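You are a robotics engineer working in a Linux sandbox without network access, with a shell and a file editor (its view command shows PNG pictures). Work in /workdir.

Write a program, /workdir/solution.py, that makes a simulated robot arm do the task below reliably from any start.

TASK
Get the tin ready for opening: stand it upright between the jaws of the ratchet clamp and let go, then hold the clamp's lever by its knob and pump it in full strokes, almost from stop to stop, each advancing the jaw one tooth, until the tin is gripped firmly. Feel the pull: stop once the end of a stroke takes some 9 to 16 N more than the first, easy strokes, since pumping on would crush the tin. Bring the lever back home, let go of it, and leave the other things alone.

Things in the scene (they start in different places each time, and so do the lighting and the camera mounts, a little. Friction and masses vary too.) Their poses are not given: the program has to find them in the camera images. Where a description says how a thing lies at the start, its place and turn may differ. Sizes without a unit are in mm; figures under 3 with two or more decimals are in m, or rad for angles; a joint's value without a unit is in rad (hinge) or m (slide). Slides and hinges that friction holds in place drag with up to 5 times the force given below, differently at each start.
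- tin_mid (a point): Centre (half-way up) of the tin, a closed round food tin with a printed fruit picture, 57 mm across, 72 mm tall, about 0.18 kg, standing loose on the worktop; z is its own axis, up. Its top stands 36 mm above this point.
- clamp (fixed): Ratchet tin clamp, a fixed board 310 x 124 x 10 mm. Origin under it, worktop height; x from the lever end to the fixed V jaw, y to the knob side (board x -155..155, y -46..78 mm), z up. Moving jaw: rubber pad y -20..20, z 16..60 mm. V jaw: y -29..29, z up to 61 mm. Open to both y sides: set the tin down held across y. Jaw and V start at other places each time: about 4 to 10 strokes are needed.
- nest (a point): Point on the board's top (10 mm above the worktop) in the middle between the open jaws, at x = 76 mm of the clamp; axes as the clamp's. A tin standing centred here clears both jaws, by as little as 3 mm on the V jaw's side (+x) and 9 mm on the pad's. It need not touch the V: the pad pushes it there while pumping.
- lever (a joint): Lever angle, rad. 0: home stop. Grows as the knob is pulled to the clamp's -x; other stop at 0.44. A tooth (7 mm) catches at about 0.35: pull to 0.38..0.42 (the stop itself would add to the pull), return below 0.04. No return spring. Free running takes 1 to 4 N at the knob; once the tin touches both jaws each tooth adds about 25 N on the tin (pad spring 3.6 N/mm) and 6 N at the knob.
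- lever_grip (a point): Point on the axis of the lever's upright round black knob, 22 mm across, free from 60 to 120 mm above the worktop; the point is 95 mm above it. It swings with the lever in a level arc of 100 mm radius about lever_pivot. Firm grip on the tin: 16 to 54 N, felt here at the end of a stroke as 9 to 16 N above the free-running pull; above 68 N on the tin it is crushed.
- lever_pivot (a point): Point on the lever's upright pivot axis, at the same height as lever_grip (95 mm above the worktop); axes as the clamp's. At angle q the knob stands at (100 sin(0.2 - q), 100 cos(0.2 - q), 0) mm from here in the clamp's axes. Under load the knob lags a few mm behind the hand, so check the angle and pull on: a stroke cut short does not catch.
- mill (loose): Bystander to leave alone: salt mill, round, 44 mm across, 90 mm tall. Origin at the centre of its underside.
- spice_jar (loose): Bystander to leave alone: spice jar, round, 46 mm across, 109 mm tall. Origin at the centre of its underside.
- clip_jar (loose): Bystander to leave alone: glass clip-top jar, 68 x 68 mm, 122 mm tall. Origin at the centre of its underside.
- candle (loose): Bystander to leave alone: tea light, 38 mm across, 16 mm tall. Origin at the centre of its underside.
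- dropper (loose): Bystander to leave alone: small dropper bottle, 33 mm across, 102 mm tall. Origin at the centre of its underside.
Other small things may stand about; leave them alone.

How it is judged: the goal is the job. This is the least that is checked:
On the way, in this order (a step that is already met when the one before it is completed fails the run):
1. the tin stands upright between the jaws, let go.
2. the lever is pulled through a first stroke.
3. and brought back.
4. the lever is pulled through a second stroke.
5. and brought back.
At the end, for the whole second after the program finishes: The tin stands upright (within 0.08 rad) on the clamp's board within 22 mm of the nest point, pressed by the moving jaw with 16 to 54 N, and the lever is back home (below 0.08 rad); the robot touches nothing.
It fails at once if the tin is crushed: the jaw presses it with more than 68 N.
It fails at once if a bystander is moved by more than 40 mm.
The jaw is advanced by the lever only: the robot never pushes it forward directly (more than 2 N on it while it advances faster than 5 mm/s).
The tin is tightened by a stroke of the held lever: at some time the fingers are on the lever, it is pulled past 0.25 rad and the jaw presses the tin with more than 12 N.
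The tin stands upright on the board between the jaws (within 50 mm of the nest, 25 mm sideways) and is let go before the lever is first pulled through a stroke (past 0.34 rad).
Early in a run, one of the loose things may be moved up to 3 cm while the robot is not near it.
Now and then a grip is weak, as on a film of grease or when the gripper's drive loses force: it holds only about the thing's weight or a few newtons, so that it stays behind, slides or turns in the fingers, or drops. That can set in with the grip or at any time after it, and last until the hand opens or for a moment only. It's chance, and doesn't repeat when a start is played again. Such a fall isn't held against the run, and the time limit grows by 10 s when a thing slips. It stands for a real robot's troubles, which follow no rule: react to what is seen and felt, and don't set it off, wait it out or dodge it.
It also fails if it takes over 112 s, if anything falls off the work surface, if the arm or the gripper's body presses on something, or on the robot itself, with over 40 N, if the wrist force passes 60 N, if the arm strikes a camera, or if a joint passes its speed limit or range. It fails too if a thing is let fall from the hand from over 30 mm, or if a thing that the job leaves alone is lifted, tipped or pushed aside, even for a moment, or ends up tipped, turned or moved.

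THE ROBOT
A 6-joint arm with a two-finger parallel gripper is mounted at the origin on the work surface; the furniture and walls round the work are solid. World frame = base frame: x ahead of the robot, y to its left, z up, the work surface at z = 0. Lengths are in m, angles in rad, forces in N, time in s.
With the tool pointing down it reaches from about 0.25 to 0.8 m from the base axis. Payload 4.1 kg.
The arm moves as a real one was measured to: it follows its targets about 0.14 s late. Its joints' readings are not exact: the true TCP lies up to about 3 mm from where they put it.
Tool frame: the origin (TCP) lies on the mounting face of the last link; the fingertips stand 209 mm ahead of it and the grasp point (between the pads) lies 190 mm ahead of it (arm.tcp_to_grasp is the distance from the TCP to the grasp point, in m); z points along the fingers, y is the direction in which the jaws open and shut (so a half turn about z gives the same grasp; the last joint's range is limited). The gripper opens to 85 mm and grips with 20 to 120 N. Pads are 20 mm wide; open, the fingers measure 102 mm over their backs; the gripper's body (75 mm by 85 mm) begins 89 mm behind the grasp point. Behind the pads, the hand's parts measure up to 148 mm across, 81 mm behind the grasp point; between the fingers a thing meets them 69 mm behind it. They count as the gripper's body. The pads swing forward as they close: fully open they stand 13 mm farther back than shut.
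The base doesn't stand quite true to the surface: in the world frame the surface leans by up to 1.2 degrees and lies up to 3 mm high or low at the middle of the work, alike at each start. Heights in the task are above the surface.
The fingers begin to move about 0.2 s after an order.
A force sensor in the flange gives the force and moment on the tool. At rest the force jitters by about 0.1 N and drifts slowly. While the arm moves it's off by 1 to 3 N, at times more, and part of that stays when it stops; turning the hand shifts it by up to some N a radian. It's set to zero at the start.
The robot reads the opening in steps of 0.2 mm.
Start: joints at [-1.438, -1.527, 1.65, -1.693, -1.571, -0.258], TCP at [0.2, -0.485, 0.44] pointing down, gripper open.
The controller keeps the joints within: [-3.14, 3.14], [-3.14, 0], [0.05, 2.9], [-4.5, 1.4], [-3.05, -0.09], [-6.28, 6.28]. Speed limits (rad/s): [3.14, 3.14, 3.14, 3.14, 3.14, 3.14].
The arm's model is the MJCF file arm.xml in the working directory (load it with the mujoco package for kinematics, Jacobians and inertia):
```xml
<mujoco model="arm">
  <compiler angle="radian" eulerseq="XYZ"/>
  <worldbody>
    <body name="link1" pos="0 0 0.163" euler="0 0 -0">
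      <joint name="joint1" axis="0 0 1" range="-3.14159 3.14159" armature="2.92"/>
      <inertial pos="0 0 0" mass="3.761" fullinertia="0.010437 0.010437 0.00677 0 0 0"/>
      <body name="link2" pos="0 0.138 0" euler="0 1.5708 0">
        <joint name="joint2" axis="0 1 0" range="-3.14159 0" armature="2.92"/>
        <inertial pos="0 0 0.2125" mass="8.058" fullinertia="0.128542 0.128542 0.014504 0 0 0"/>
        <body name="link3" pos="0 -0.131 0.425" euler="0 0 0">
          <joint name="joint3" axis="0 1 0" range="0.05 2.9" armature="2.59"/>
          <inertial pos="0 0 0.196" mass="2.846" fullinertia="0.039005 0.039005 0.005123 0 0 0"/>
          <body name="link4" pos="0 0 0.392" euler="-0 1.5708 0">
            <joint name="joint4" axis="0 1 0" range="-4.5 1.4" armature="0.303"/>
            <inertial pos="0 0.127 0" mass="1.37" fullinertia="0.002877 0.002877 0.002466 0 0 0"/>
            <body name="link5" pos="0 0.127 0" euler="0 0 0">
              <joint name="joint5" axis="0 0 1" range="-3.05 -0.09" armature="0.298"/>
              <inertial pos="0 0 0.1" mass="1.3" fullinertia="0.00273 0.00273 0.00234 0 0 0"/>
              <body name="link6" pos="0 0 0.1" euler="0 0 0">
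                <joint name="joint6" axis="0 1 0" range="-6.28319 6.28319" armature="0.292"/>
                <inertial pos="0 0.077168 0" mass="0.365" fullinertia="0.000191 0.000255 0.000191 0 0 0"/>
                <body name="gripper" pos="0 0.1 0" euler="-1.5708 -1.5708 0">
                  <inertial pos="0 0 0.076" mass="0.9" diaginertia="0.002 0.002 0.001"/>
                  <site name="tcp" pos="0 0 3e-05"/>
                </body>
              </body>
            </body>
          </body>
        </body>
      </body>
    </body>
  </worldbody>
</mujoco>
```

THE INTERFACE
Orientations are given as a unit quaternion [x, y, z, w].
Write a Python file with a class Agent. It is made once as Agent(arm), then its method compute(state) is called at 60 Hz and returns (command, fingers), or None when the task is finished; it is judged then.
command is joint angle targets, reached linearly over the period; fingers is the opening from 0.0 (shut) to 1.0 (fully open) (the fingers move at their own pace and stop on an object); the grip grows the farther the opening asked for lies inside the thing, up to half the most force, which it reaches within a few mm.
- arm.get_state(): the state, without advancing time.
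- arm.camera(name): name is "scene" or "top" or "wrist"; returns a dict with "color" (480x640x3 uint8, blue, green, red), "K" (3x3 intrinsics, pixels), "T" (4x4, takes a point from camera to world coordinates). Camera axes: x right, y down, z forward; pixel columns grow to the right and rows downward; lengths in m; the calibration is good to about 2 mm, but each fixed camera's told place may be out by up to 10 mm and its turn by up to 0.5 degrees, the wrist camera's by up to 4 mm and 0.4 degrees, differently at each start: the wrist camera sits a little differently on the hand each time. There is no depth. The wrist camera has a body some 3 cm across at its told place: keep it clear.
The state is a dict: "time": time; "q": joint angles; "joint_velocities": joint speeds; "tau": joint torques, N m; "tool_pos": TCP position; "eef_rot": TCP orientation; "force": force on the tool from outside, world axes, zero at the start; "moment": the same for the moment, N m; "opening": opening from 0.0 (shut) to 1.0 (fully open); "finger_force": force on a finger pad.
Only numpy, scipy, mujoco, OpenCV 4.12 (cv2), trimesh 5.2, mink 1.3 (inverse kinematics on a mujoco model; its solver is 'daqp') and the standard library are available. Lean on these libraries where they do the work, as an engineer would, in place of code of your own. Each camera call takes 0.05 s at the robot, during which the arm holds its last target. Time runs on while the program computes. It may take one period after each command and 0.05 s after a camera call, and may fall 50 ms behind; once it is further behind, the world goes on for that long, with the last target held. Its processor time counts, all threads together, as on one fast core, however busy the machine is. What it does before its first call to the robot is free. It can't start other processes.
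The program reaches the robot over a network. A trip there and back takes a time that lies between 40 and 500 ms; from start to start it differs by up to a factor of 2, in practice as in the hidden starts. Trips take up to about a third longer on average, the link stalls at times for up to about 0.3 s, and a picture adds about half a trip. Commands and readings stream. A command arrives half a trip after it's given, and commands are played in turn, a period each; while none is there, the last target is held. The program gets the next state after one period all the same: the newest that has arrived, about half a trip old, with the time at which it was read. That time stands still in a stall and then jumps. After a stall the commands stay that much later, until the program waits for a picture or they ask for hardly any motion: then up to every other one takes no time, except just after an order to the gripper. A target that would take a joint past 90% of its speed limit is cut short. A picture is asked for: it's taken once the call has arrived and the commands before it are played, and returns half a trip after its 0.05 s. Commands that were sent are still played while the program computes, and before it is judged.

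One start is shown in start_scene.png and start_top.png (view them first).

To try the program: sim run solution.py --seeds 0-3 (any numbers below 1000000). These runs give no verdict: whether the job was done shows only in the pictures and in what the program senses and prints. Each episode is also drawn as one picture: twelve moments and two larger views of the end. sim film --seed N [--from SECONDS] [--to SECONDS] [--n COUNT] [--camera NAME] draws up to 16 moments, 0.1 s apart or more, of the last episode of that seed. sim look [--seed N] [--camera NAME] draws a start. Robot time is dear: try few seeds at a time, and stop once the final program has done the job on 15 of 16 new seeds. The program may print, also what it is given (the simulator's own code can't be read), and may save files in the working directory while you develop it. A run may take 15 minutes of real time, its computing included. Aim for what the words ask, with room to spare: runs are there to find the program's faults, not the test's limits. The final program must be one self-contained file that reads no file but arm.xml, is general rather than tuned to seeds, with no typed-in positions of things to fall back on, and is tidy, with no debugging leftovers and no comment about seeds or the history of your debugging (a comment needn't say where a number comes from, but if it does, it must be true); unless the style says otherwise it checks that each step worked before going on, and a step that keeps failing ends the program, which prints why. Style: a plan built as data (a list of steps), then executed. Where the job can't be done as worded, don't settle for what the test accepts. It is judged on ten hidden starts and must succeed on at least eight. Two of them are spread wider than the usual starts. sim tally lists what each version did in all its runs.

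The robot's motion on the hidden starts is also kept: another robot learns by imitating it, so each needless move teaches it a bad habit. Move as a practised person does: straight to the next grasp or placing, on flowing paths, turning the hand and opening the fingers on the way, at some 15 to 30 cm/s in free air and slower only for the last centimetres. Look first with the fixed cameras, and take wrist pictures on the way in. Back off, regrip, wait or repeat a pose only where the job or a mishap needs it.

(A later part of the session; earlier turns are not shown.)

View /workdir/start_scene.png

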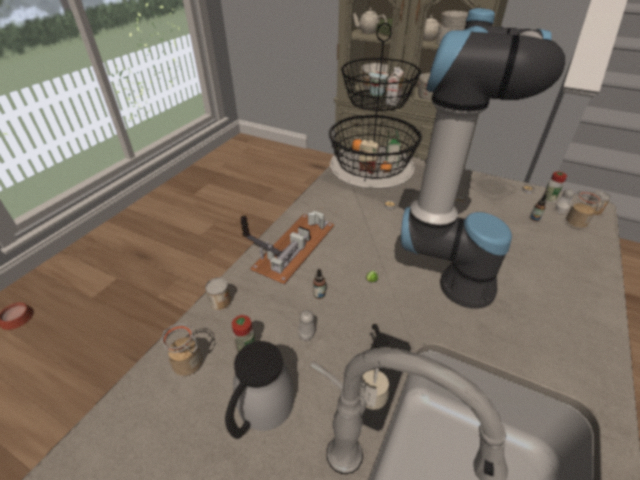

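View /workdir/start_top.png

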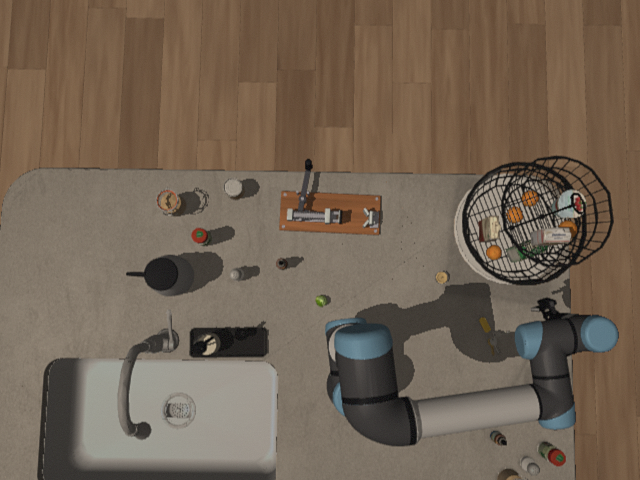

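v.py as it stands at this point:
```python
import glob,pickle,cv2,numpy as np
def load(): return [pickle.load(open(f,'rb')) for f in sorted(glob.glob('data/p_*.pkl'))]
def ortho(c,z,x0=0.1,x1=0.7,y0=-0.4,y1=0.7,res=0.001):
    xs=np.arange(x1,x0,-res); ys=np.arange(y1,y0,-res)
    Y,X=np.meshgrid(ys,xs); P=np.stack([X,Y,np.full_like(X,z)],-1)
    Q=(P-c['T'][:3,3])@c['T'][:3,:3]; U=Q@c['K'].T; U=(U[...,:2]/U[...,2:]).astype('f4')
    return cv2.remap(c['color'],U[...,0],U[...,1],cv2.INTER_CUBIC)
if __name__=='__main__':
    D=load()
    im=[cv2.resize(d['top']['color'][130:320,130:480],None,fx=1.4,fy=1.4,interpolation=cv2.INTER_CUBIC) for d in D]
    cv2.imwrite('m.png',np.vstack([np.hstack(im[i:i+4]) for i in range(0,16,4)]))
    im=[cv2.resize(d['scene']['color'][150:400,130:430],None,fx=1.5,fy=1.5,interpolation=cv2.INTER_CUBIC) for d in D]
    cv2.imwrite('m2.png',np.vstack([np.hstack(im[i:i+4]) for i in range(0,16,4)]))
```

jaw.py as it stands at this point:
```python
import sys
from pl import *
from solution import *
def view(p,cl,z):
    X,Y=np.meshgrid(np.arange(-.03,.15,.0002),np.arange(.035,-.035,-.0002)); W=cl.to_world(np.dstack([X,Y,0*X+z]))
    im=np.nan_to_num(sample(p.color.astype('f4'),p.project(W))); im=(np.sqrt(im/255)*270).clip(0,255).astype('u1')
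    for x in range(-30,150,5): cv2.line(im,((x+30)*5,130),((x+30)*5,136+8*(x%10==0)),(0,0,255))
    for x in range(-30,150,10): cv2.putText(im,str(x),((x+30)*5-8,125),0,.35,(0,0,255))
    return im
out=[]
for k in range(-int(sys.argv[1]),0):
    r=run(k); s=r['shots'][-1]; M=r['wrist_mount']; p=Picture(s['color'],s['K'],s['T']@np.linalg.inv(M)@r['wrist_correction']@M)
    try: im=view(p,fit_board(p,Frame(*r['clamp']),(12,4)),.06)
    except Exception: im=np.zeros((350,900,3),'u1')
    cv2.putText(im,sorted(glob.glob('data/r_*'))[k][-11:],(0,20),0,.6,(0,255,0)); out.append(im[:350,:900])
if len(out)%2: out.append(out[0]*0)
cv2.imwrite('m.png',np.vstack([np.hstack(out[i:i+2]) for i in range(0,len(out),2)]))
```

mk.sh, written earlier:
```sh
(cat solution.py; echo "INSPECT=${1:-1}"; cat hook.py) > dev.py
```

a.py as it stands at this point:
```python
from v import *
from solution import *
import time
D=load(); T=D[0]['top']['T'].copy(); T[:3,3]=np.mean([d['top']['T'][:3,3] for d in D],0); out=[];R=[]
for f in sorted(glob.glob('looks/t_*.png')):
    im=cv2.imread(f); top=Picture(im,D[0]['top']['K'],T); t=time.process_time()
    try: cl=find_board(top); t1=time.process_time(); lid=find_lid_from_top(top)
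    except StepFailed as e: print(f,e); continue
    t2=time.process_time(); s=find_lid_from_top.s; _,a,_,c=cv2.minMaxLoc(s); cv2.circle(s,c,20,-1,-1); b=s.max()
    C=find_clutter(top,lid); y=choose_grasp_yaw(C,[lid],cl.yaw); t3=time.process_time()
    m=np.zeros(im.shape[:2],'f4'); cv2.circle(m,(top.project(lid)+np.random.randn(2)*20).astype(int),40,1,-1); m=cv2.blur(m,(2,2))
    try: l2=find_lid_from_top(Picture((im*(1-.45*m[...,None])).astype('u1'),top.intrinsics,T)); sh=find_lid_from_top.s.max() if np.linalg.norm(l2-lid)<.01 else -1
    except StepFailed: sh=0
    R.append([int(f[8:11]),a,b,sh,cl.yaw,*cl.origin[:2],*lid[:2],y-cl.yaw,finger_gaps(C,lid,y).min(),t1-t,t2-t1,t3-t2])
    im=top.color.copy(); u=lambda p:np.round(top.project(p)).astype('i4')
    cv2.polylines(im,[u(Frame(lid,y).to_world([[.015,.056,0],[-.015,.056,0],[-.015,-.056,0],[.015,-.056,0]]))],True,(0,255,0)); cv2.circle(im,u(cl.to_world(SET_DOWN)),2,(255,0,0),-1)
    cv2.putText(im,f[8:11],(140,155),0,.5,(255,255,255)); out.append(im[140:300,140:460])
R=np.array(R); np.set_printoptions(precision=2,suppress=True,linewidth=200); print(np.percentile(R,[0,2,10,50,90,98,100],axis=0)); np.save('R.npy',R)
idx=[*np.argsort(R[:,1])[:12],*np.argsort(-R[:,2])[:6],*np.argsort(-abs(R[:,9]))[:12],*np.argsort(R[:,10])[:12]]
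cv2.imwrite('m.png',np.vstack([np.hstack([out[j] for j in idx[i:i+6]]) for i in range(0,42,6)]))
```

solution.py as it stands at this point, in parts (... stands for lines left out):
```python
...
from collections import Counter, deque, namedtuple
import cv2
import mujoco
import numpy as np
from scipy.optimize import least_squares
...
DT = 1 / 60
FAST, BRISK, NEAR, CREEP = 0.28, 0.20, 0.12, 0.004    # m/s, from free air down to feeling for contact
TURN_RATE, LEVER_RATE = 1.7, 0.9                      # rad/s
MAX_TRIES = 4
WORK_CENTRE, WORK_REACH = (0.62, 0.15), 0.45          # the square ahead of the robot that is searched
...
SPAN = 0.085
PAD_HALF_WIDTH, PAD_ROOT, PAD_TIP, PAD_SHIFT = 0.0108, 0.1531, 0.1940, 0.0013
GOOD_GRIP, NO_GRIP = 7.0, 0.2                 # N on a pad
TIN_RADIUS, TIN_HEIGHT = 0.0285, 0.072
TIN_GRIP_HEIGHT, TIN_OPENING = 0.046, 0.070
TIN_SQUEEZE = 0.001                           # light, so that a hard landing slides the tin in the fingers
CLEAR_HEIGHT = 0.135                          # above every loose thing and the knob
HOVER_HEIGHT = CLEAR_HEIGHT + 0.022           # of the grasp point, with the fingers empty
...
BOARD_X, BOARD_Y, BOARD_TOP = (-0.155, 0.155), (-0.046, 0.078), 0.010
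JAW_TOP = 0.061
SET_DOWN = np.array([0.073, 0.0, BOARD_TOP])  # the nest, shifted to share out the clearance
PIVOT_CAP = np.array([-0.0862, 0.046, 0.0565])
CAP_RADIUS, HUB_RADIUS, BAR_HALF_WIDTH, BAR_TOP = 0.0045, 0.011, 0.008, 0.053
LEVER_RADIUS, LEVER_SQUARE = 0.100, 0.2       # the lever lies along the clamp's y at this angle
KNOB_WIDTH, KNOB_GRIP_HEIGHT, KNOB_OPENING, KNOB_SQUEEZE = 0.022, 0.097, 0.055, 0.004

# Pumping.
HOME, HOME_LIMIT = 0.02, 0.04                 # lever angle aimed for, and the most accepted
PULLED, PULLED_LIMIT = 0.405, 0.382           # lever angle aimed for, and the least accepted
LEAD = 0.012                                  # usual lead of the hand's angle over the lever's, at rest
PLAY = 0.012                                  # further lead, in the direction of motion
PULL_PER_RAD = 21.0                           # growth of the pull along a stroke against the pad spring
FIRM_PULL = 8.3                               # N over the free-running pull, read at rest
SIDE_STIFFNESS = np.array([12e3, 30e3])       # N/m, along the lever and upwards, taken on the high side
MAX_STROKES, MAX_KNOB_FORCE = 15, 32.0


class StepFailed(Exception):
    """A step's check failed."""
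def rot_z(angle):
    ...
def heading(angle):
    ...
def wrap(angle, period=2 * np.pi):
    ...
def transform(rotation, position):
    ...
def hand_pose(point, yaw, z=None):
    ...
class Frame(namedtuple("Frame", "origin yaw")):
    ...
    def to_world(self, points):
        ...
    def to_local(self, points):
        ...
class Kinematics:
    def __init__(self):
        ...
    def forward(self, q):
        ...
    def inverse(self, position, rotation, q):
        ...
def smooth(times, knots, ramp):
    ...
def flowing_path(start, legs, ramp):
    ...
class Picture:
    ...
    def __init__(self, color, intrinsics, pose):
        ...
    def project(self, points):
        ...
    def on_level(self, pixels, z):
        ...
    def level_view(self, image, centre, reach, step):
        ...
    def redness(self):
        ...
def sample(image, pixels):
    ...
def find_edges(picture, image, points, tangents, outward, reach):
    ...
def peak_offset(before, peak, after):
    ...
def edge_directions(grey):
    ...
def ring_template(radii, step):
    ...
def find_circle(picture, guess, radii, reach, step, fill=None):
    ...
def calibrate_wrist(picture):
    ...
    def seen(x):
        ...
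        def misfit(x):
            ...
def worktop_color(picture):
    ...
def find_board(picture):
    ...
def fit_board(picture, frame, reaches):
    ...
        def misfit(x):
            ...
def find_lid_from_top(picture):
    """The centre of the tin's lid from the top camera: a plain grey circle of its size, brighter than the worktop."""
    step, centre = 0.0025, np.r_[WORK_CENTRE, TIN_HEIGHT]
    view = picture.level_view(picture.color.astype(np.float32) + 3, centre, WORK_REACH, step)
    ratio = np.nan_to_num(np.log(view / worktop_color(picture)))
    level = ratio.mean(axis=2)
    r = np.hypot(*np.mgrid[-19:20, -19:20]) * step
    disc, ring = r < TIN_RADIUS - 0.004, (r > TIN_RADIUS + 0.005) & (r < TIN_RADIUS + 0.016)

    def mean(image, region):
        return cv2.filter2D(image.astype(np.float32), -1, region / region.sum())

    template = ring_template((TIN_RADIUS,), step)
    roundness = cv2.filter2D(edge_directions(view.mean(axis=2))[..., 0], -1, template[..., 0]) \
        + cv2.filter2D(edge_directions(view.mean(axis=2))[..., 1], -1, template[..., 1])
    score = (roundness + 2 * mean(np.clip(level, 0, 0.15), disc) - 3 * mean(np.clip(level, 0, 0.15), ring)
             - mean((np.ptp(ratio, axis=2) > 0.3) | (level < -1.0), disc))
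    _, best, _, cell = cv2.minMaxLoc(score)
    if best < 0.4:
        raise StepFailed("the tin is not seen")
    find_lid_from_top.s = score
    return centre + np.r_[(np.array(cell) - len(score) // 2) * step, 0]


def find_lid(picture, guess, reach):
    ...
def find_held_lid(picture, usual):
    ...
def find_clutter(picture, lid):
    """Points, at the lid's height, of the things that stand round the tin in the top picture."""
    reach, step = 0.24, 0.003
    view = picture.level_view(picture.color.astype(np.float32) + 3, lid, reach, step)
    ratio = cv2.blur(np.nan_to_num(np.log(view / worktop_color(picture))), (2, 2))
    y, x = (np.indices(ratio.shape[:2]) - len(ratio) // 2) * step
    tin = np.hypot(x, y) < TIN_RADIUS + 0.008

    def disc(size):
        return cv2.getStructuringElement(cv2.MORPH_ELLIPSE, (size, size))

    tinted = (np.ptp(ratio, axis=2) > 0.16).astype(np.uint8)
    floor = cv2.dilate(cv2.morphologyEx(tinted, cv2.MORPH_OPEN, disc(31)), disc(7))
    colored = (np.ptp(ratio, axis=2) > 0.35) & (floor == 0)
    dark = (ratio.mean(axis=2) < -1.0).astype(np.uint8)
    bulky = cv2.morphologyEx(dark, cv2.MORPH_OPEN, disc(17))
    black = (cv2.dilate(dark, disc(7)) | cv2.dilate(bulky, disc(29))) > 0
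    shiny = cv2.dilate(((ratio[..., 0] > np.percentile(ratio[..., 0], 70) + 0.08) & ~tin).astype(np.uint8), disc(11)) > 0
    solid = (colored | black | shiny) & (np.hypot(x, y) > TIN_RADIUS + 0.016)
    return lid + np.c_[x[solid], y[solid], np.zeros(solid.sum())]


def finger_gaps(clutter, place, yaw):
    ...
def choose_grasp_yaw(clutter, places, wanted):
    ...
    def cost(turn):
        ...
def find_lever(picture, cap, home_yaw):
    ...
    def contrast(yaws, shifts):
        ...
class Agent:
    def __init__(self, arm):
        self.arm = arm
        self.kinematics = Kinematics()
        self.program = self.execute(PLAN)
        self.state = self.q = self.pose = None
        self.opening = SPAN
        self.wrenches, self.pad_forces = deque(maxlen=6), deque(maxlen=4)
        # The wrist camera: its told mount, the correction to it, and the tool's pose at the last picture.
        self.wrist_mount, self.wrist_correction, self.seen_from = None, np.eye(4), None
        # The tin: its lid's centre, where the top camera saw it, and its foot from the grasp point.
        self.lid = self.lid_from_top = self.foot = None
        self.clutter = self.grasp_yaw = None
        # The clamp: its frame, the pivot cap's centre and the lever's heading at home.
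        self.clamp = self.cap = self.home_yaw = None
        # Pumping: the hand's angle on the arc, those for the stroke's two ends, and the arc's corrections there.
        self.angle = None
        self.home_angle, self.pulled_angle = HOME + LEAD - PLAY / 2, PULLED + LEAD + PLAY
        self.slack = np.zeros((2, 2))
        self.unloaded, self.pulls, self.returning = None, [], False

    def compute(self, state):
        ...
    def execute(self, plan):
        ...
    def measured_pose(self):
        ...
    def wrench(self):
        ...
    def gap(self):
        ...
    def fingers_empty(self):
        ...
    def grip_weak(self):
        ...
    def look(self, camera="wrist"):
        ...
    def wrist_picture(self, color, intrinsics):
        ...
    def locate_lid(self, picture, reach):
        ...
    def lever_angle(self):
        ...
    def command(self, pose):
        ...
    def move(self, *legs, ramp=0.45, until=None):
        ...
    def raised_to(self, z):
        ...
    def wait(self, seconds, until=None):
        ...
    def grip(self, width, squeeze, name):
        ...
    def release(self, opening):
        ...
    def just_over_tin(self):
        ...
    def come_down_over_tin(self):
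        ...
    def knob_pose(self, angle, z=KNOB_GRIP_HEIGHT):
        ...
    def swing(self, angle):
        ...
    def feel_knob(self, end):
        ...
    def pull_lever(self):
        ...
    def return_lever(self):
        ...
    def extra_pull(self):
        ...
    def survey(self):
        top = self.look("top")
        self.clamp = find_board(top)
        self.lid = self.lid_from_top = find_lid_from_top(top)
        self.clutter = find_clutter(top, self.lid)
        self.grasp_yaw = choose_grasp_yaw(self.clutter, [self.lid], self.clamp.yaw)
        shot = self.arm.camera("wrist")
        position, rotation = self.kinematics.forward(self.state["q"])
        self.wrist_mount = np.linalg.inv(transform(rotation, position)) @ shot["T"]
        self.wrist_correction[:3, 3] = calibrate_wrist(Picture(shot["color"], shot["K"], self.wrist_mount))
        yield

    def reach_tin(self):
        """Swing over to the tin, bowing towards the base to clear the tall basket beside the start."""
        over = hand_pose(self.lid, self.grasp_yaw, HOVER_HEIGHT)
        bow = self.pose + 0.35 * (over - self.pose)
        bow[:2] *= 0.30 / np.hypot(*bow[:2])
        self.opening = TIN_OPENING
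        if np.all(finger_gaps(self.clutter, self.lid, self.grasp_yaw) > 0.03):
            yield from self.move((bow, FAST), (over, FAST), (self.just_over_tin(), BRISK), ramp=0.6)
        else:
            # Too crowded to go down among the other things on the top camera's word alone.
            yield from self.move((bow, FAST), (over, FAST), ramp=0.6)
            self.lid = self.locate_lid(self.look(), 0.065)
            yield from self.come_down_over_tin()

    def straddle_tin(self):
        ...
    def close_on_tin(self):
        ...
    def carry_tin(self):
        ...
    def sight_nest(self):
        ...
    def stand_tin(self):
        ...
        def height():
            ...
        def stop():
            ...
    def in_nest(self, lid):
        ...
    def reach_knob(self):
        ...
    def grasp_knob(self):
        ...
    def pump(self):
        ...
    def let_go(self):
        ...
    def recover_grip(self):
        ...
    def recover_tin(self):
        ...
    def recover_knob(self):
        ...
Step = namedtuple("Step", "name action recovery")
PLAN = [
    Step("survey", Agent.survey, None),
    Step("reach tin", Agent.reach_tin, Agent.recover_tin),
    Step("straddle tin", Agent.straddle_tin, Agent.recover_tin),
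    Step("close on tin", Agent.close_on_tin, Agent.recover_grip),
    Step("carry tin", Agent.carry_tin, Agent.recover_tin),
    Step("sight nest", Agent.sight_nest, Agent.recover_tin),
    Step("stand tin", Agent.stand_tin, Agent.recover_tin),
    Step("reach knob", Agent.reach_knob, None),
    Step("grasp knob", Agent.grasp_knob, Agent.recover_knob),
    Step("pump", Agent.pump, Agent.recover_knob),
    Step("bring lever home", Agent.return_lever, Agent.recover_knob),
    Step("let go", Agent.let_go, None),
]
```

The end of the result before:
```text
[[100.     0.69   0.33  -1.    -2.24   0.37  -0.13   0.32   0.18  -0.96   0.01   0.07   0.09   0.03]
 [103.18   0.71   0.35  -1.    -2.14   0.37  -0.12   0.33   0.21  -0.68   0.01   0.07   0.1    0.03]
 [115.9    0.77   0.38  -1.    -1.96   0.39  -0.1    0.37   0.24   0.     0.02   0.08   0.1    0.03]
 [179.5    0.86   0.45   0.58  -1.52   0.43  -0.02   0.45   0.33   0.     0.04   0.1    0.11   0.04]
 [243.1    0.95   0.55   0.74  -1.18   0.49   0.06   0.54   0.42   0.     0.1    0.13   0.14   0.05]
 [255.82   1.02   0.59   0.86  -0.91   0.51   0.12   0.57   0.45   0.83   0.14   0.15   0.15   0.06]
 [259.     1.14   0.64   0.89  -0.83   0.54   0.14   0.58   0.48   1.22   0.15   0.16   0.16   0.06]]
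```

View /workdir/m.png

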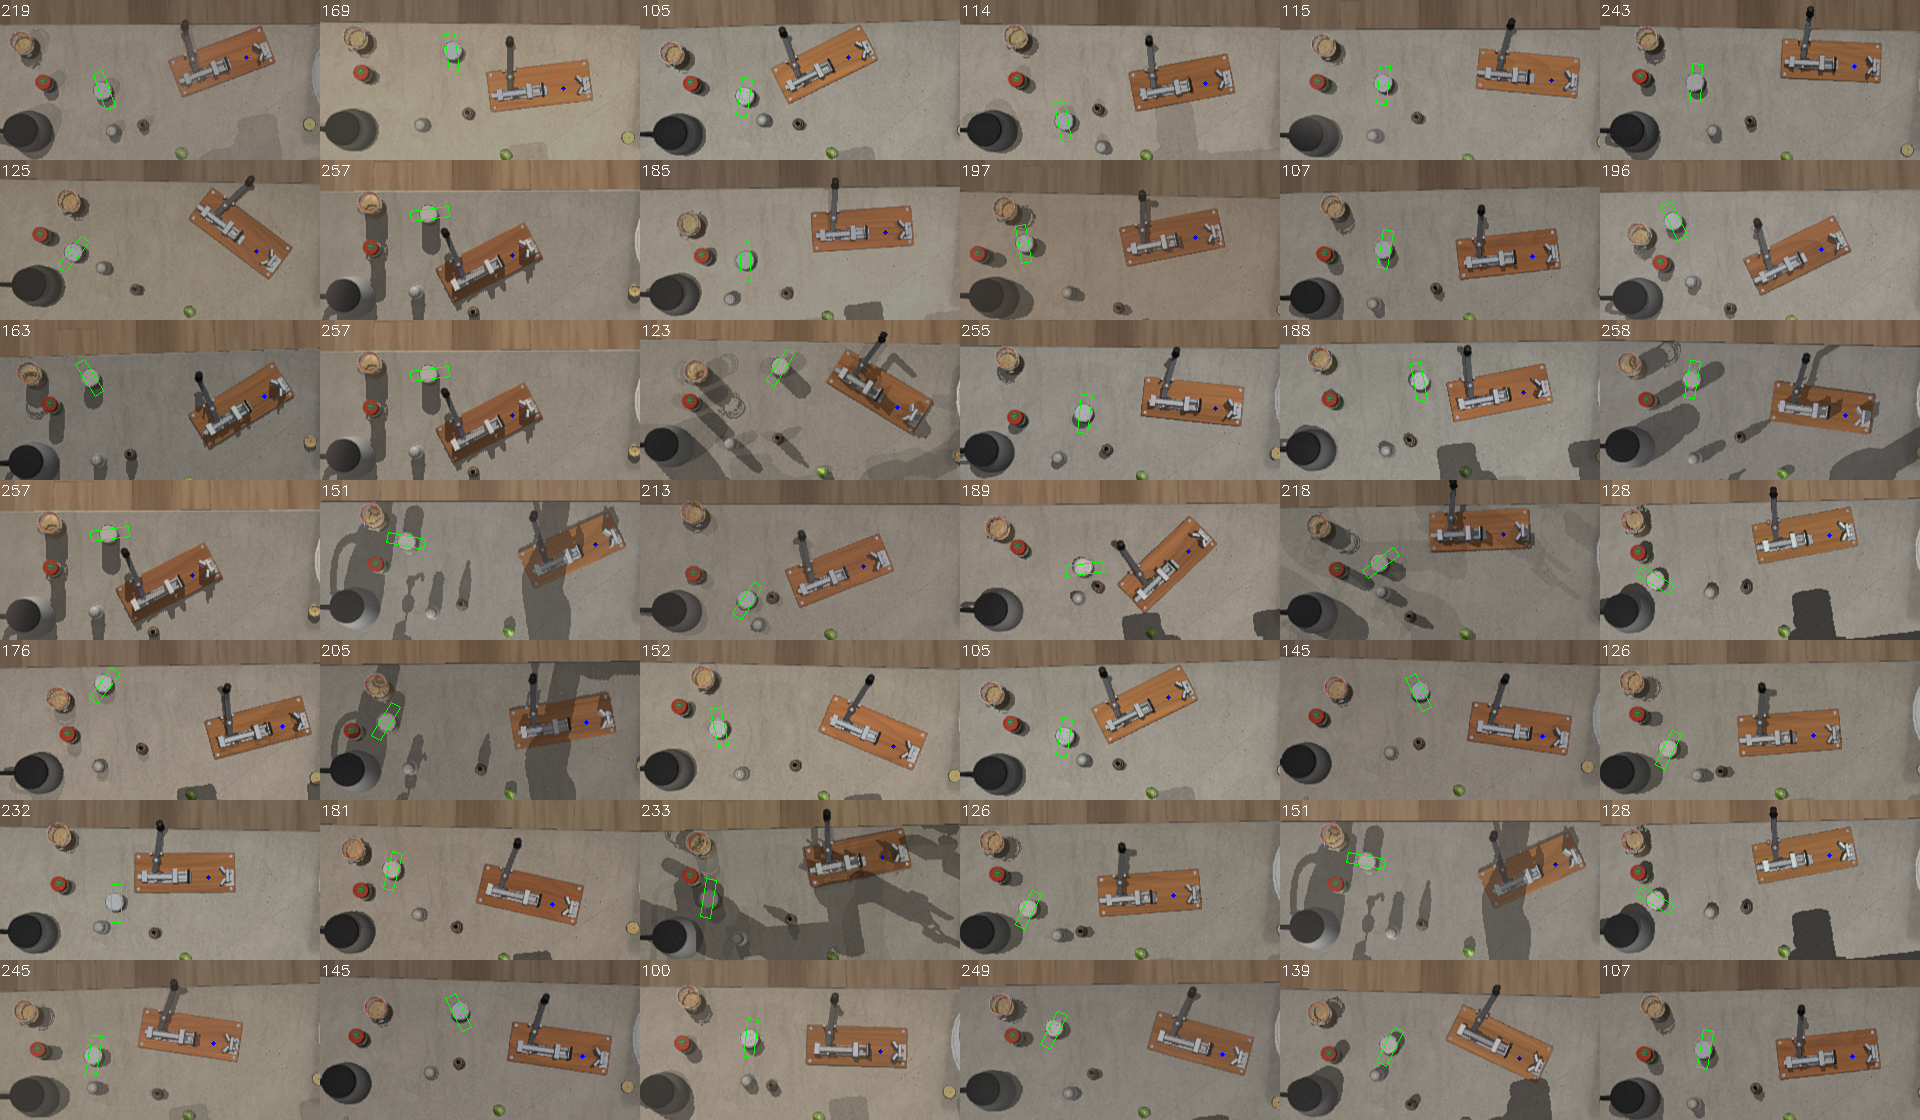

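```bash
cd /workdir; python3 - <<'E'
s=open('solution.py').read()
def rep(a,b):
    global s
    assert a in s,a
    s=s.replace(a,b)
rep("    shiny = cv2.dilate(((ratio[..., 0] > np.percentile(ratio[..., 0], 70) + 0.08) & ~tin).astype(np.uint8), disc(11)) > 0\n",
"""    blue = np.clip(ratio[..., 0] * 500, 0, 255).astype(np.uint8)
    glints = ((cv2.subtract(blue, cv2.medianBlur(blue, 21)) > 30) & ~tin).astype(np.uint8)
    shiny = cv2.dilate(cv2.morphologyEx(glints, cv2.MORPH_OPEN, disc(3)), disc(11)) > 0
""")
rep("    find_lid_from_top.s = score\n","")
rep("    return centre + np.r_[(np.array(cell) - len(score) // 2) * step, 0]\n","    return centre + np.r_[(np.array(cell) - len(score) // 2) * step, 0], best > 0.7\n")
rep('''"""The centre of the tin's lid from the top camera: a plain grey circle of its size, brighter than the worktop."""''','''"""The centre of the tin's lid from the top camera, and whether the match is beyond doubt.

    The lid is a plain grey circle of its size, brighter than the worktop unless a shadow lies on it.
    """''')
rep('''    template = ring_template((TIN_RADIUS,), step)
    roundness = cv2.filter2D(edge_directions(view.mean(axis=2))[..., 0], -1, template[..., 0]) \\
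        + cv2.filter2D(edge_directions(view.mean(axis=2))[..., 1], -1, template[..., 1])
''','''    edges, template = edge_directions(view.mean(axis=2)), ring_template((TIN_RADIUS,), step)
    roundness = sum(cv2.filter2D(edges[..., k], -1, template[..., k]) for k in range(2))
''')
rep("        self.lid = self.lid_from_top = find_lid_from_top(top)\n","        self.lid, sure = find_lid_from_top(top)\n        self.lid_from_top = self.lid\n")
rep("        shot = self.arm.camera(\"wrist\")\n        position","        self.way_clear = sure and np.all(finger_gaps(self.clutter, self.lid, self.grasp_yaw) > 0.03)\n        shot = self.arm.camera(\"wrist\")\n        position")
rep("if np.all(finger_gaps(self.clutter, self.lid, self.grasp_yaw) > 0.03):","if self.way_clear:")
rep("# Too crowded to go down among the other things on the top camera's word alone.","# Look before going down among the other things: the top camera may be out by some cm.")
rep("self.clutter = self.grasp_yaw = None","self.clutter = self.grasp_yaw = self.way_clear = None")
open('solution.py','w').write(s)
E
cat > a.py <<'E'
from v import *
from solution import *
D=load(); T=D[0]['top']['T'].copy(); T[:3,3]=np.mean([d['top']['T'][:3,3] for d in D],0); out=[];R=[]
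for f in sorted(glob.glob('looks/t_*.png')):
    im=cv2.imread(f); top=Picture(im,D[0]['top']['K'],T)
    cl=find_board(top); lid,sure=find_lid_from_top(top)
    C=find_clutter(top,lid); y=choose_grasp_yaw(C,[lid],cl.yaw)
    R.append([y-cl.yaw,finger_gaps(C,lid,y).min()])
    im=top.color.copy(); u=lambda p:np.round(top.project(p)).astype('i4')
    cv2.polylines(im,[u(Frame(lid,y).to_world([[.015,.056,0],[-.015,.056,0],[-.015,-.056,0],[.015,-.056,0]]))],True,(0,255,0))
    U=u(C); im[U[:,1],U[:,0]]=im[U[:,1],U[:,0]]*.6+[100,0,100]
    cv2.putText(im,f[8:11]+f' {R[-1][1]*1e3:.0f}',(140,165),0,.4,(255,255,255)); out.append(im[150:310,140:340])
R=np.array(R); print((R[:,1]>.03).mean(),(R[:,0]!=0).mean())
cv2.imwrite('m.png',np.vstack([np.hstack(out[i:i+10]) for i in range(0,100,10)]))
E
python3 a.py
```

View /workdir/m.png

```text
0.7375 0.125
```

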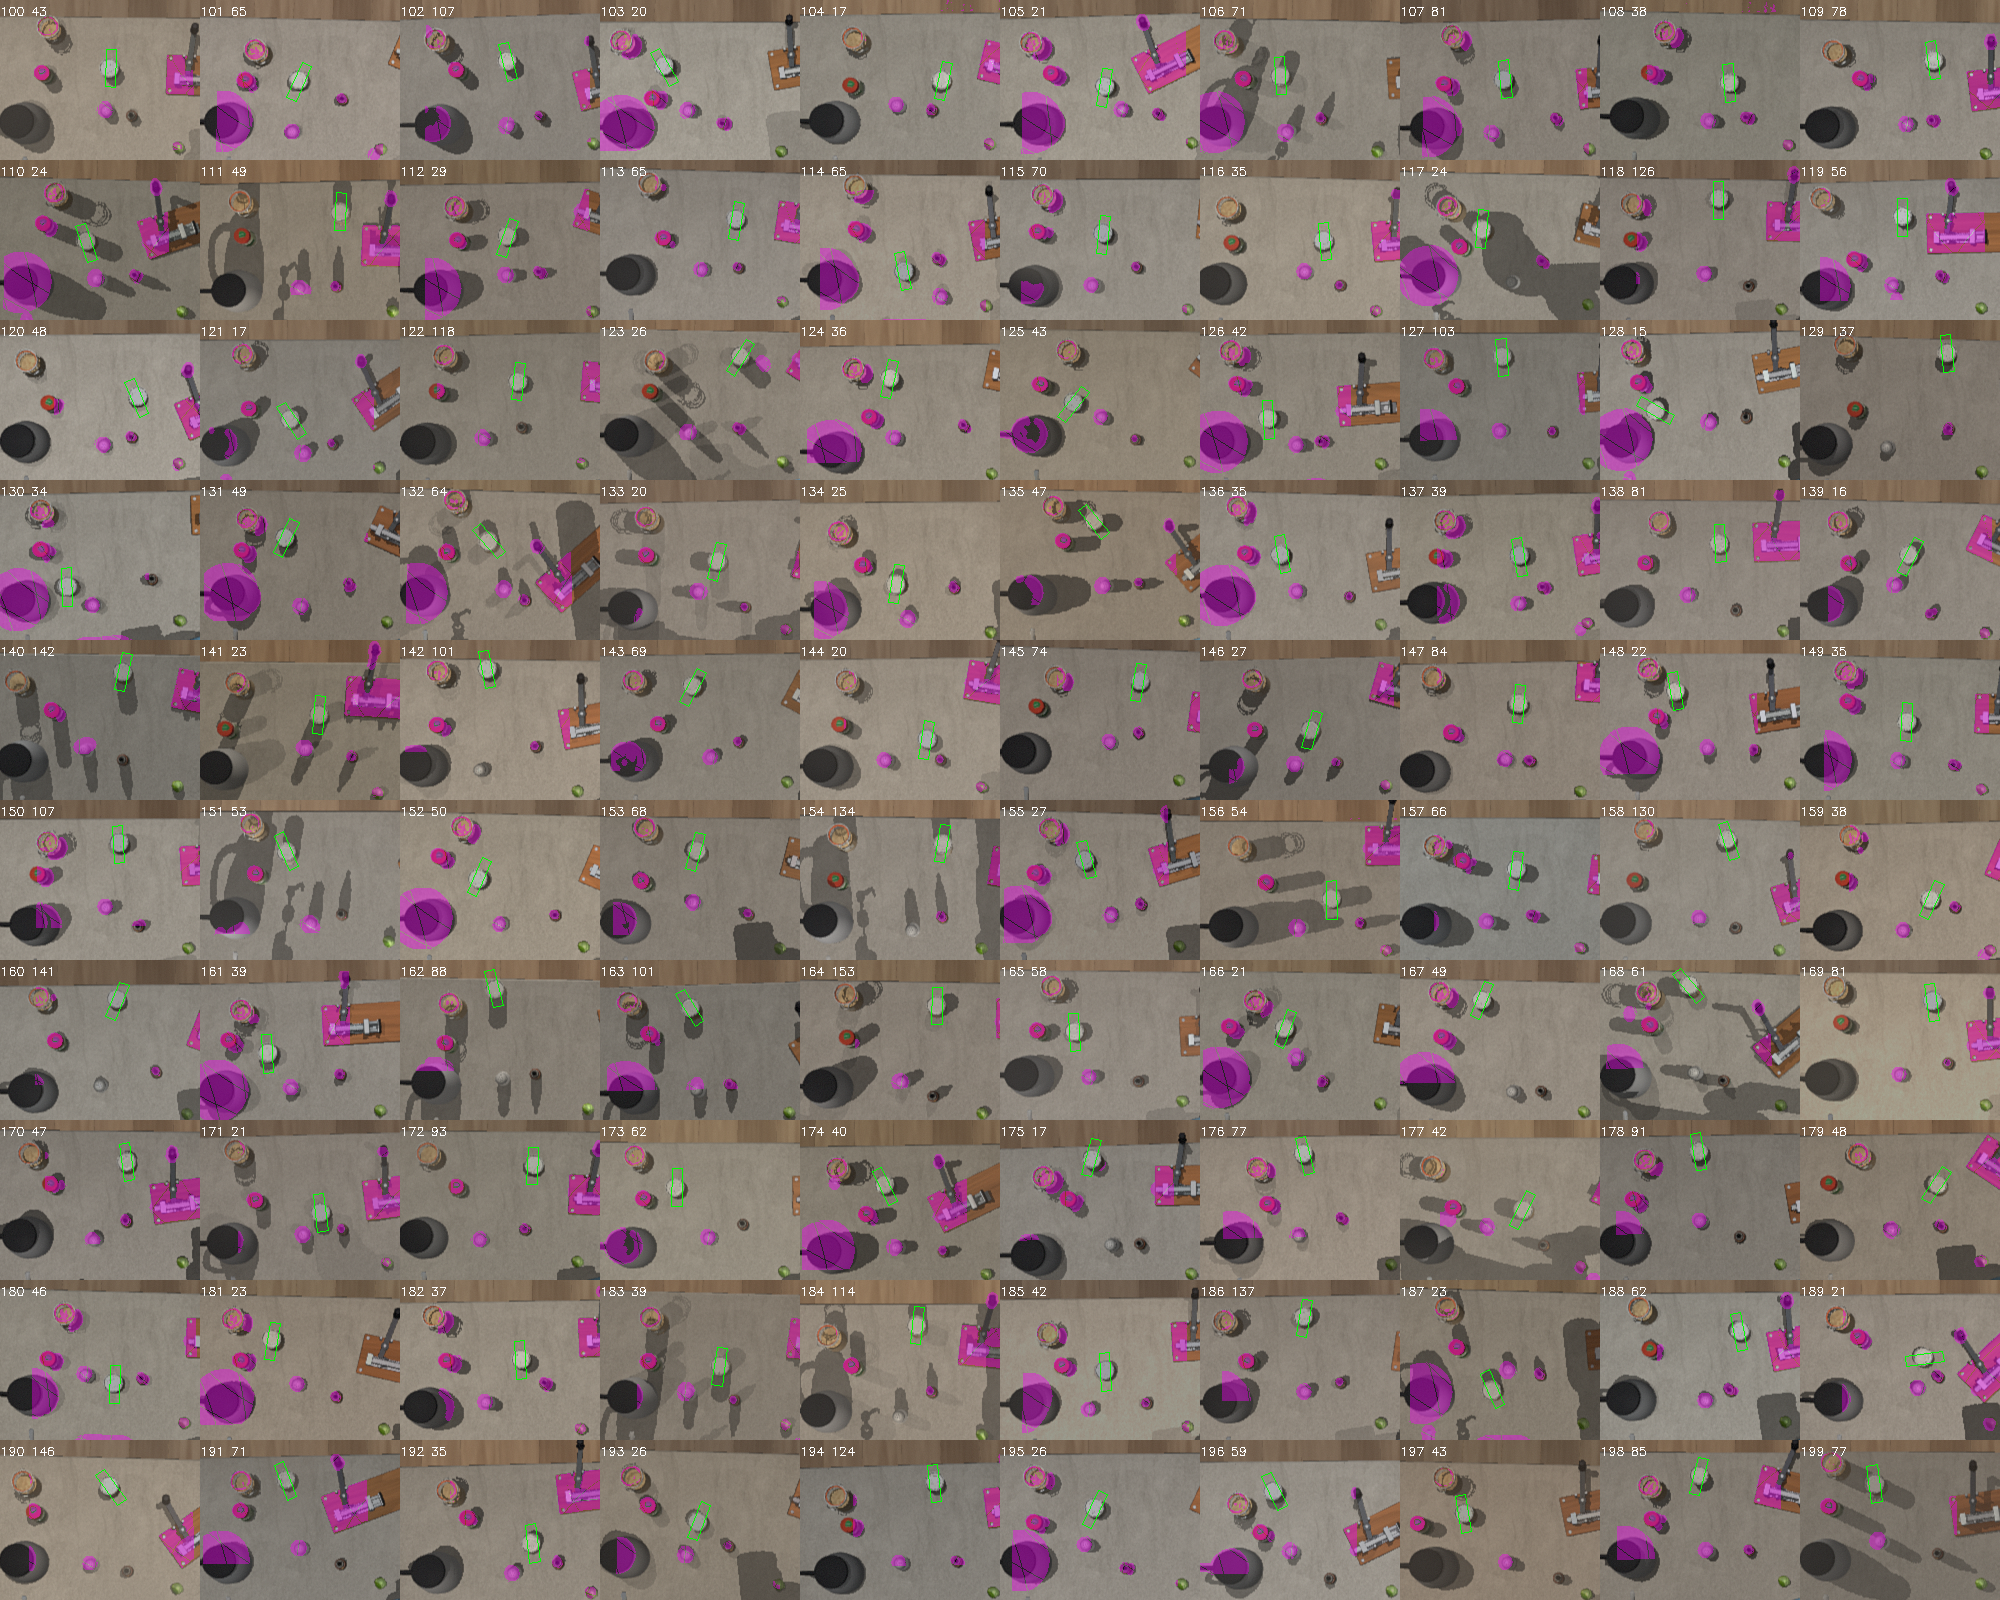

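```bash
cd /workdir; sh mk.sh; for s in 128 132 151 233 125 130; do sim run dev.py --seeds $s > o_$s.txt 2>&1 & [ $s = 151 ] && wait; done; wait; cat o_*.txt | grep -v -E "drawn|^1 run|printed"; rm o_*.txt; python3 jaw.py 6
```

View /workdir/m.png

```text
seed 125: ran (42.17 s)
  peaks (forces smoothed over 0.04 s; joint_speed as a share of its limit): {'wrist_N': 19.63, 'joint_speed': 0.6}
    1799220489.87
    nest [72.6  0.1 82. ] foot [ -0.8   0.6 -48.5] moved [-11.   5.   0.]
    The tin is firm after 9 strokes: the last took 14.0 N more.
    t 38.6167 turn -0.0 ang [0.397 0.027 0.413 0.405 0.404 0.406 0.404 0.403 0.393 0.402 0.018] 
    pulls [ 1.7  1.   1.   1.2  1.2  1.2  3.   9.3 15.2] raw [ 1.5 -1.2  1.2  1.   1.2  1.2  1.2  3.   9.  15.1 -2. ] 
    scores 0.74 0.87 0.89 0.86 0.84 0.83 0.77 0.67 0.59 0.51 0.45 0.36 0.31 0.3 0.29 0.28 0.29 0.81 0.75 0.75 0.75 0.75 0.75 0.74 0.75 0.73 0.74 0.74 0.75 0.74
seed 128: ran (39.82 s, 0.05 s of it while the program computed)
  peaks (forces smoothed over 0.04 s; joint_speed as a share of its limit): {'wrist_N': 15.03, 'joint_speed': 0.64}
    1799220344.37
    nest [72.7 -0.8 82. ] foot [  0.    0.2 -46. ] moved [-1.  0.  0.]
    The tin is firm after 9 strokes: the last took 12.7 N more.
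    t 36.45 turn 0.78 ang [0.398 0.019 0.408 0.406 0.404 0.406 0.403 0.405 0.398 0.397 0.019] 
    pulls [ 2.5  1.5  2.4  2.1  1.7  2.8  3.4  8.8 14.9] raw [ 2.4 -0.5  1.6  2.4  2.1  1.7  2.8  3.4  8.6 14.8 -0.8] 
    scores 0.71 0.75 0.83 0.83 0.76 0.64 0.63 0.6 0.46 0.39 0.35 0.3 0.28 0.26 0.25 0.25 0.24 0.25 0.77 0.65 0.67 0.69 0.68 0.67 0.67 0.67 0.67 0.67 0.67 0.65 0.69
seed 130: ran (34.61 s, 0.06 s of it while the program computed)
  peaks (forces smoothed over 0.04 s; joint_speed as a share of its limit): {'wrist_N': 10.81, 'joint_speed': 0.63}
    1799220489.75
    nest [73.2 -0.6 82. ] foot [ -1.4   0.5 -51. ] moved [ 19. -34.   0.]
    The tin is firm after 6 strokes: the last took 11.2 N more.
    t 31.2417 turn 0.0 ang [0.407 0.03  0.404 0.407 0.403 0.398 0.395 0.019] 
    pulls [ 1.6  1.6  1.6  2.2  7.3 12.8] raw [ 1.7 -1.5  1.6  1.6  2.1  7.2 12.6 -1.6] 
    scores 0.78 0.79 0.86 0.88 0.8 0.8 0.8 0.57 0.45 0.42 0.37 0.31 0.31 0.3 0.33 0.34 0.32 0.84 0.74 0.63 0.7 0.62 0.64 0.64 0.63 0.61 0.71
seed 132: ran (34.44 s)
  peaks (forces smoothed over 0.04 s; joint_speed as a share of its limit): {'wrist_N': 20.33, 'joint_speed': 0.67}
    1799220344.32
    nest [72.6  0.4 82. ] foot [ -1.5   1.1 -46. ] moved [ 3. 30.  0.]
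    The tin is firm after 6 strokes: the last took 12.5 N more.
    t 30.9417 turn -0.0 ang [0.397 0.012 0.404 0.404 0.405 0.398 0.397 0.022] 
    pulls [ 2.   1.6  1.8  2.2  8.4 14.3] raw [ 1.8 -0.9  1.5  1.8  2.2  8.3 14.1 -0.5] 
    scores 0.69 0.81 0.81 0.8 0.73 0.69 0.64 0.53 0.45 0.41 0.38 0.37 0.35 0.34 0.33 0.31 0.25 0.8 0.62 0.67 0.68 0.67 0.67 0.68 0.67 0.68 0.7
seed 151: ran (35.7 s)
  peaks (forces smoothed over 0.04 s; joint_speed as a share of its limit): {'wrist_N': 12.14, 'joint_speed': 0.65}
    1799220344.56
    nest [72.  -0.4 82. ] foot [ -0.5   1.3 -46. ] moved [ -2. -18.   0.]
    The tin is firm after 7 strokes: the last took 12.4 N more.
    t 32.3667 turn 0.0 ang [0.4   0.023 0.405 0.403 0.407 0.401 0.4   0.391 0.015] 
    pulls [ 1.3  1.2  1.1  0.9  1.2  6.9 13.6] raw [ 1.2 -2.1  1.2  1.1  0.9  1.1  6.8 13.3 -1.8] 
    scores 0.69 0.81 0.81 0.74 0.68 0.61 0.51 0.47 0.41 0.39 0.37 0.32 0.29 0.26 0.25 0.24 0.24 0.81 0.68 0.66 0.66 0.64 0.64 0.64 0.64 0.64 0.64 0.65
seed 233: ran (42.86 s, 0.05 s of it while the program computed)
  peaks (forces smoothed over 0.04 s; joint_speed as a share of its limit): {'wrist_N': 14.98, 'joint_speed': 0.64}
    1799220489.47
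    nest [71.6  0.8 82. ] foot [ -0.4   1.  -48.5] moved [-0.  0.  0.]
    The tin is firm after 9 strokes: the last took 13.6 N more.
    t 39.4083 turn -0.35 ang [0.4   0.029 0.405 0.398 0.412 0.404 0.41  0.401 0.389 0.396 0.015] 
    pulls [ 2.9  2.3  3.   2.7  2.2  2.7  4.2 10.2 16.3] raw [ 2.8 -2.2  2.3  2.8  2.9  2.1  2.8  4.1  9.9 16.1 -1.7] 
    scores 0.72 0.66 0.77 0.79 0.76 0.7 0.72 0.63 0.51 0.45 0.39 0.39 0.38 0.38 0.36 0.36 0.35 0.33 0.84 0.63 0.73 0.69 0.69 0.69 0.7 0.72 0.69 0.69 0.69 0.69 0.66
```

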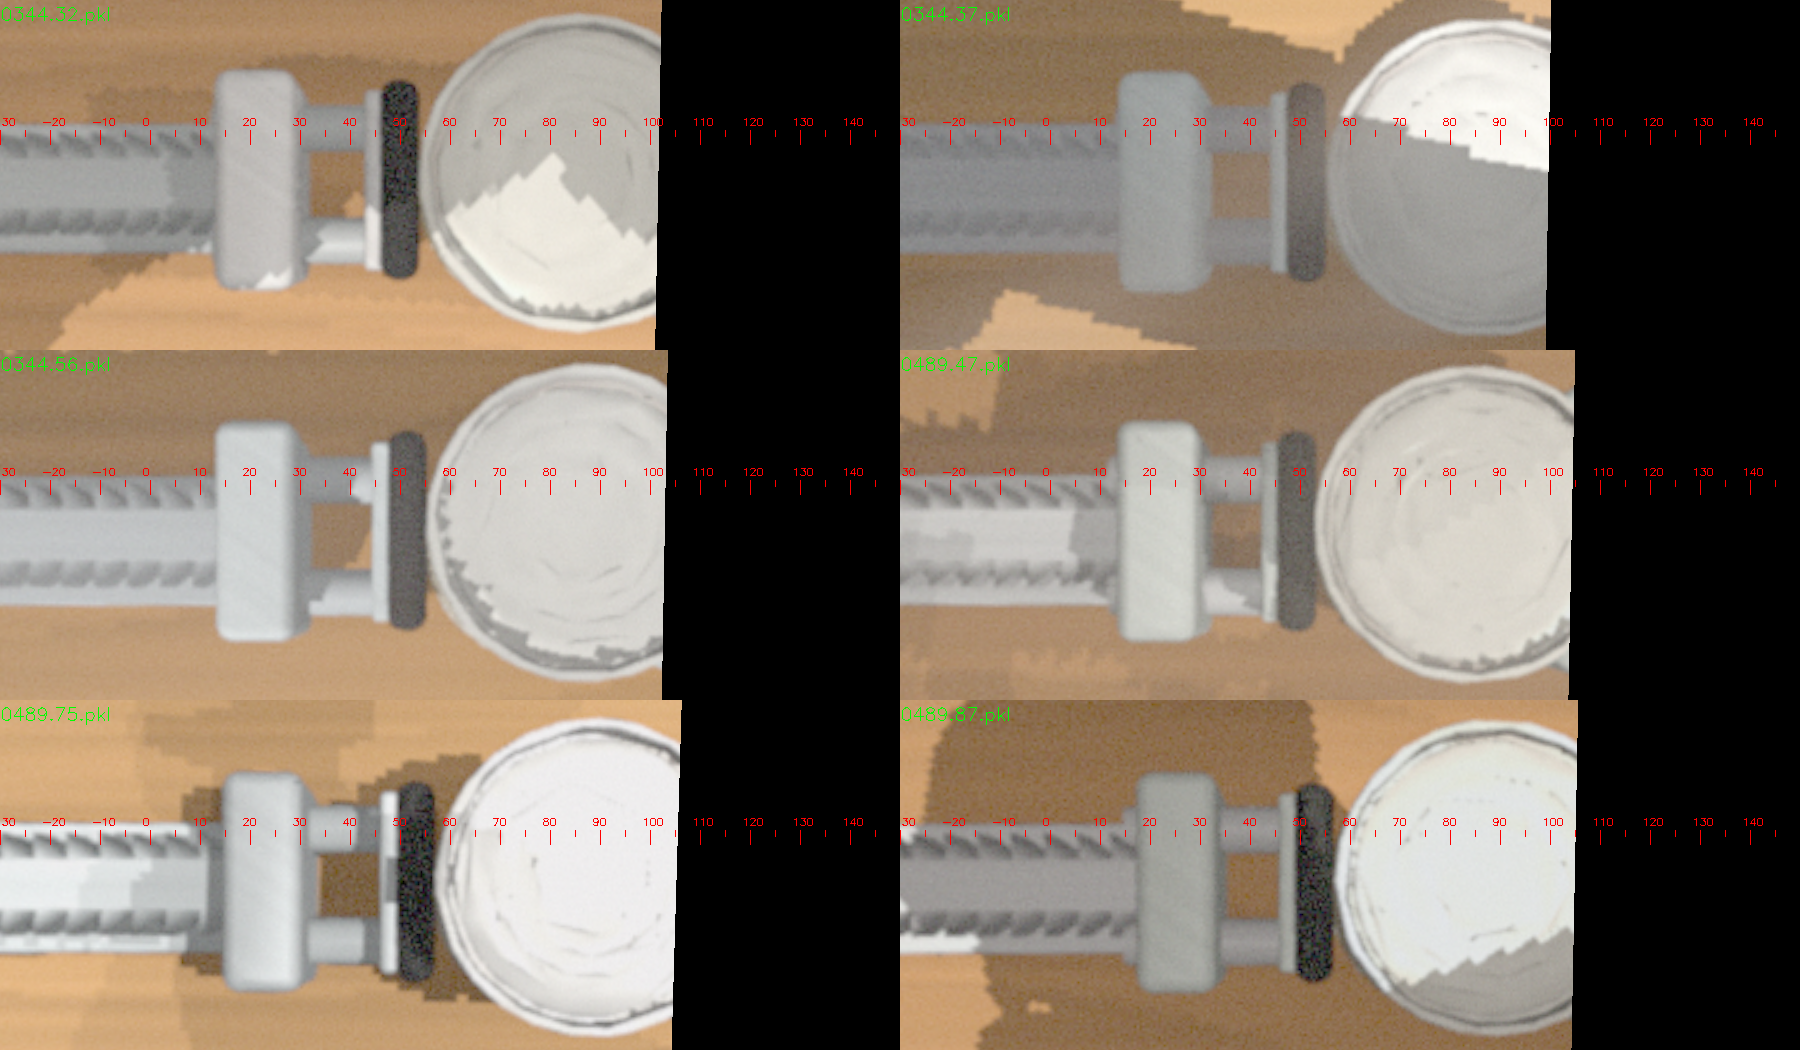

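```bash
cd /workdir; sed -i 's/^FIRM_PULL = 8.3 /FIRM_PULL = 8.7 /' solution.py
cat > inj.py <<'E'
_B=Agent
class Agent(_B):
    t0=None; done=False; o0=None
    def compute(s,st):
        r=super().compute(st)
        if r is None: return r
        mode,delay,gap=FAULT
        trig={'carry':s.opening<.057 and s.foot is None and s.pose[2]>.047 and st['finger_force']>5,'lower':s.foot is not None,'knob':len(s.pulls)==2}[mode]
        if s.t0 is None and trig: s.t0=st['time']; s.o0=s.opening
        if s.t0 is not None and not s.done and st['time']-s.t0>=delay:
            if s.opening!=s.o0: s.done=True
            else: return r[0],gap/.085
        return r
E
cat > fault.sh <<'E'
# seed mode delay gap
(cat solution.py; echo "INSPECT=0; FAULT=('$2',$3,$4)"; cat hook.py inj.py) > fault_$1.py
sim run fault_$1.py --seeds $1 2>&1 | grep -v -E "^1 run|printed|scores"; rm fault_$1.py
E
sh fault.sh 20 carry 0 .058 > o_1.txt & sh fault.sh 21 carry .6 .058 > o_2.txt & sh fault.sh 22 carry 1.2 .058 > o_3.txt & sh fault.sh 23 knob 1.0 .03 > o_4.txt; wait; sh fault.sh 24 lower 0.0 .058 > o_5.txt; cat o_*.txt; rm o_*.txt
```

```text
seed 20: ran (43.43 s)
  peaks (forces smoothed over 0.04 s; joint_speed as a share of its limit): {'wrist_N': 21.21, 'joint_speed': 0.65}
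    1799220648.64
    'carry tin' failed: the tin slipped out.
    nest [-240.2  182.7   72. ] foot  moved [ 2. -0.  1.]
    nest [73.4 -0.3 82. ] foot [ -0.6   1.7 -46. ] moved [-0.  0.  0.]
    The tin is firm after 9 strokes: the last took 13.8 N more.
    t 41.9167 turn 0.0 ang [0.395 0.014 0.403 0.407 0.406 0.409 0.398 0.397 0.397 0.404 0.021] 
    pulls [-0.5 -0.4 -0.8 -1.  -1.  -0.8  1.7  7.4 13. ] raw [-0.7 -1.  -0.5 -0.7 -1.  -0.9 -0.9  1.5  7.3 13.  -1.1] 
seed 20 drawn, picture: /workdir/pics/film_43_20.png
seed 21: ran (11.51 s, 0.05 s of it while the program computed)
  peaks (forces smoothed over 0.04 s; joint_speed as a share of its limit): {'wrist_N': 6.42, 'joint_speed': 0.33}
    1799220648.59
    'carry tin' failed: the tin slipped out.
    Giving up at 'carry tin': no upright tin is seen under the hand.
    t 9.7583 turn 0.0 ang [] 
    pulls [] raw [] 
seed 21 drawn, picture: /workdir/pics/film_45_21.png
seed 22: ran (25.68 s)
  peaks (forces smoothed over 0.04 s; joint_speed as a share of its limit): {'wrist_N': 7.15, 'joint_speed': 0.58}
    1799220648.65
    'carry tin' failed: the tin slipped out.
    nest [-39.5  85.3  72. ] foot  moved [  60.  -94. -109.]
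    'straddle tin' failed: no upright tin is seen under the hand.
    nest [-36.6 115.7  72. ] foot  moved [ 32. -10. -66.]
    'straddle tin' failed: no upright tin is seen under the hand.
    nest [-110.7  122.    72. ] foot  moved [ 16.  73. -62.]
    'straddle tin' failed: no upright tin is seen under the hand.
    nest [-107.3  120.3   72. ] foot  moved [ -0.   7. -90.]
    'straddle tin' failed: no upright tin is seen under the hand.
    Giving up at 'straddle tin': it keeps failing.
    t 23.9667 turn 0.7 ang [] 
    pulls [] raw [] 
seed 22 drawn, picture: /workdir/pics/film_42_22.png
seed 23: ran (34.99 s)
  peaks (forces smoothed over 0.04 s; joint_speed as a share of its limit): {'wrist_N': 20.62, 'joint_speed': 0.61}
    1799220648.80
    nest [72.4 -0.2 82. ] foot [  0.1   1.1 -46. ] moved [ 12. -14.   0.]
    'pump' failed: the grip on the knob gave way.
    The tin is firm after 6 strokes: the last took 9.3 N more.
    t 33.475 turn -0.0 ang [0.413 0.036 0.405 0.41  0.399 0.404 0.394 0.019] 
    pulls [ 2.8  3.1  2.9  3.   6.2 12.2] raw [ 2.9 -1.5  3.1  3.   2.9  6.2 11.9 -1.3] 
seed 23 drawn, picture: /workdir/pics/film_44_23.png
seed 24: ran (15.55 s)
  peaks (forces smoothed over 0.04 s; joint_speed as a share of its limit): {'wrist_N': 46.5, 'joint_speed': 0.34}
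    1799220785.93
    'stand tin' failed: the tin did not reach the board in the fingers.
    nest [ 44.9 -71.1  72.2] foot [ -1.4   1.1 -48.5] moved [-64.   6. -62.]
    'close on tin' failed: the fingers have no firm hold of the tin.
    'close on tin' failed: the fingers have no firm hold of the tin.
    'close on tin' failed: the fingers have no firm hold of the tin.
    'close on tin' failed: the fingers have no firm hold of the tin.
    Giving up at 'close on tin': it keeps failing.
    t 14.075 turn 0.0 ang [] 
    pulls [] raw [] 
seed 24 drawn, picture: /workdir/pics/film_46_24.png
```

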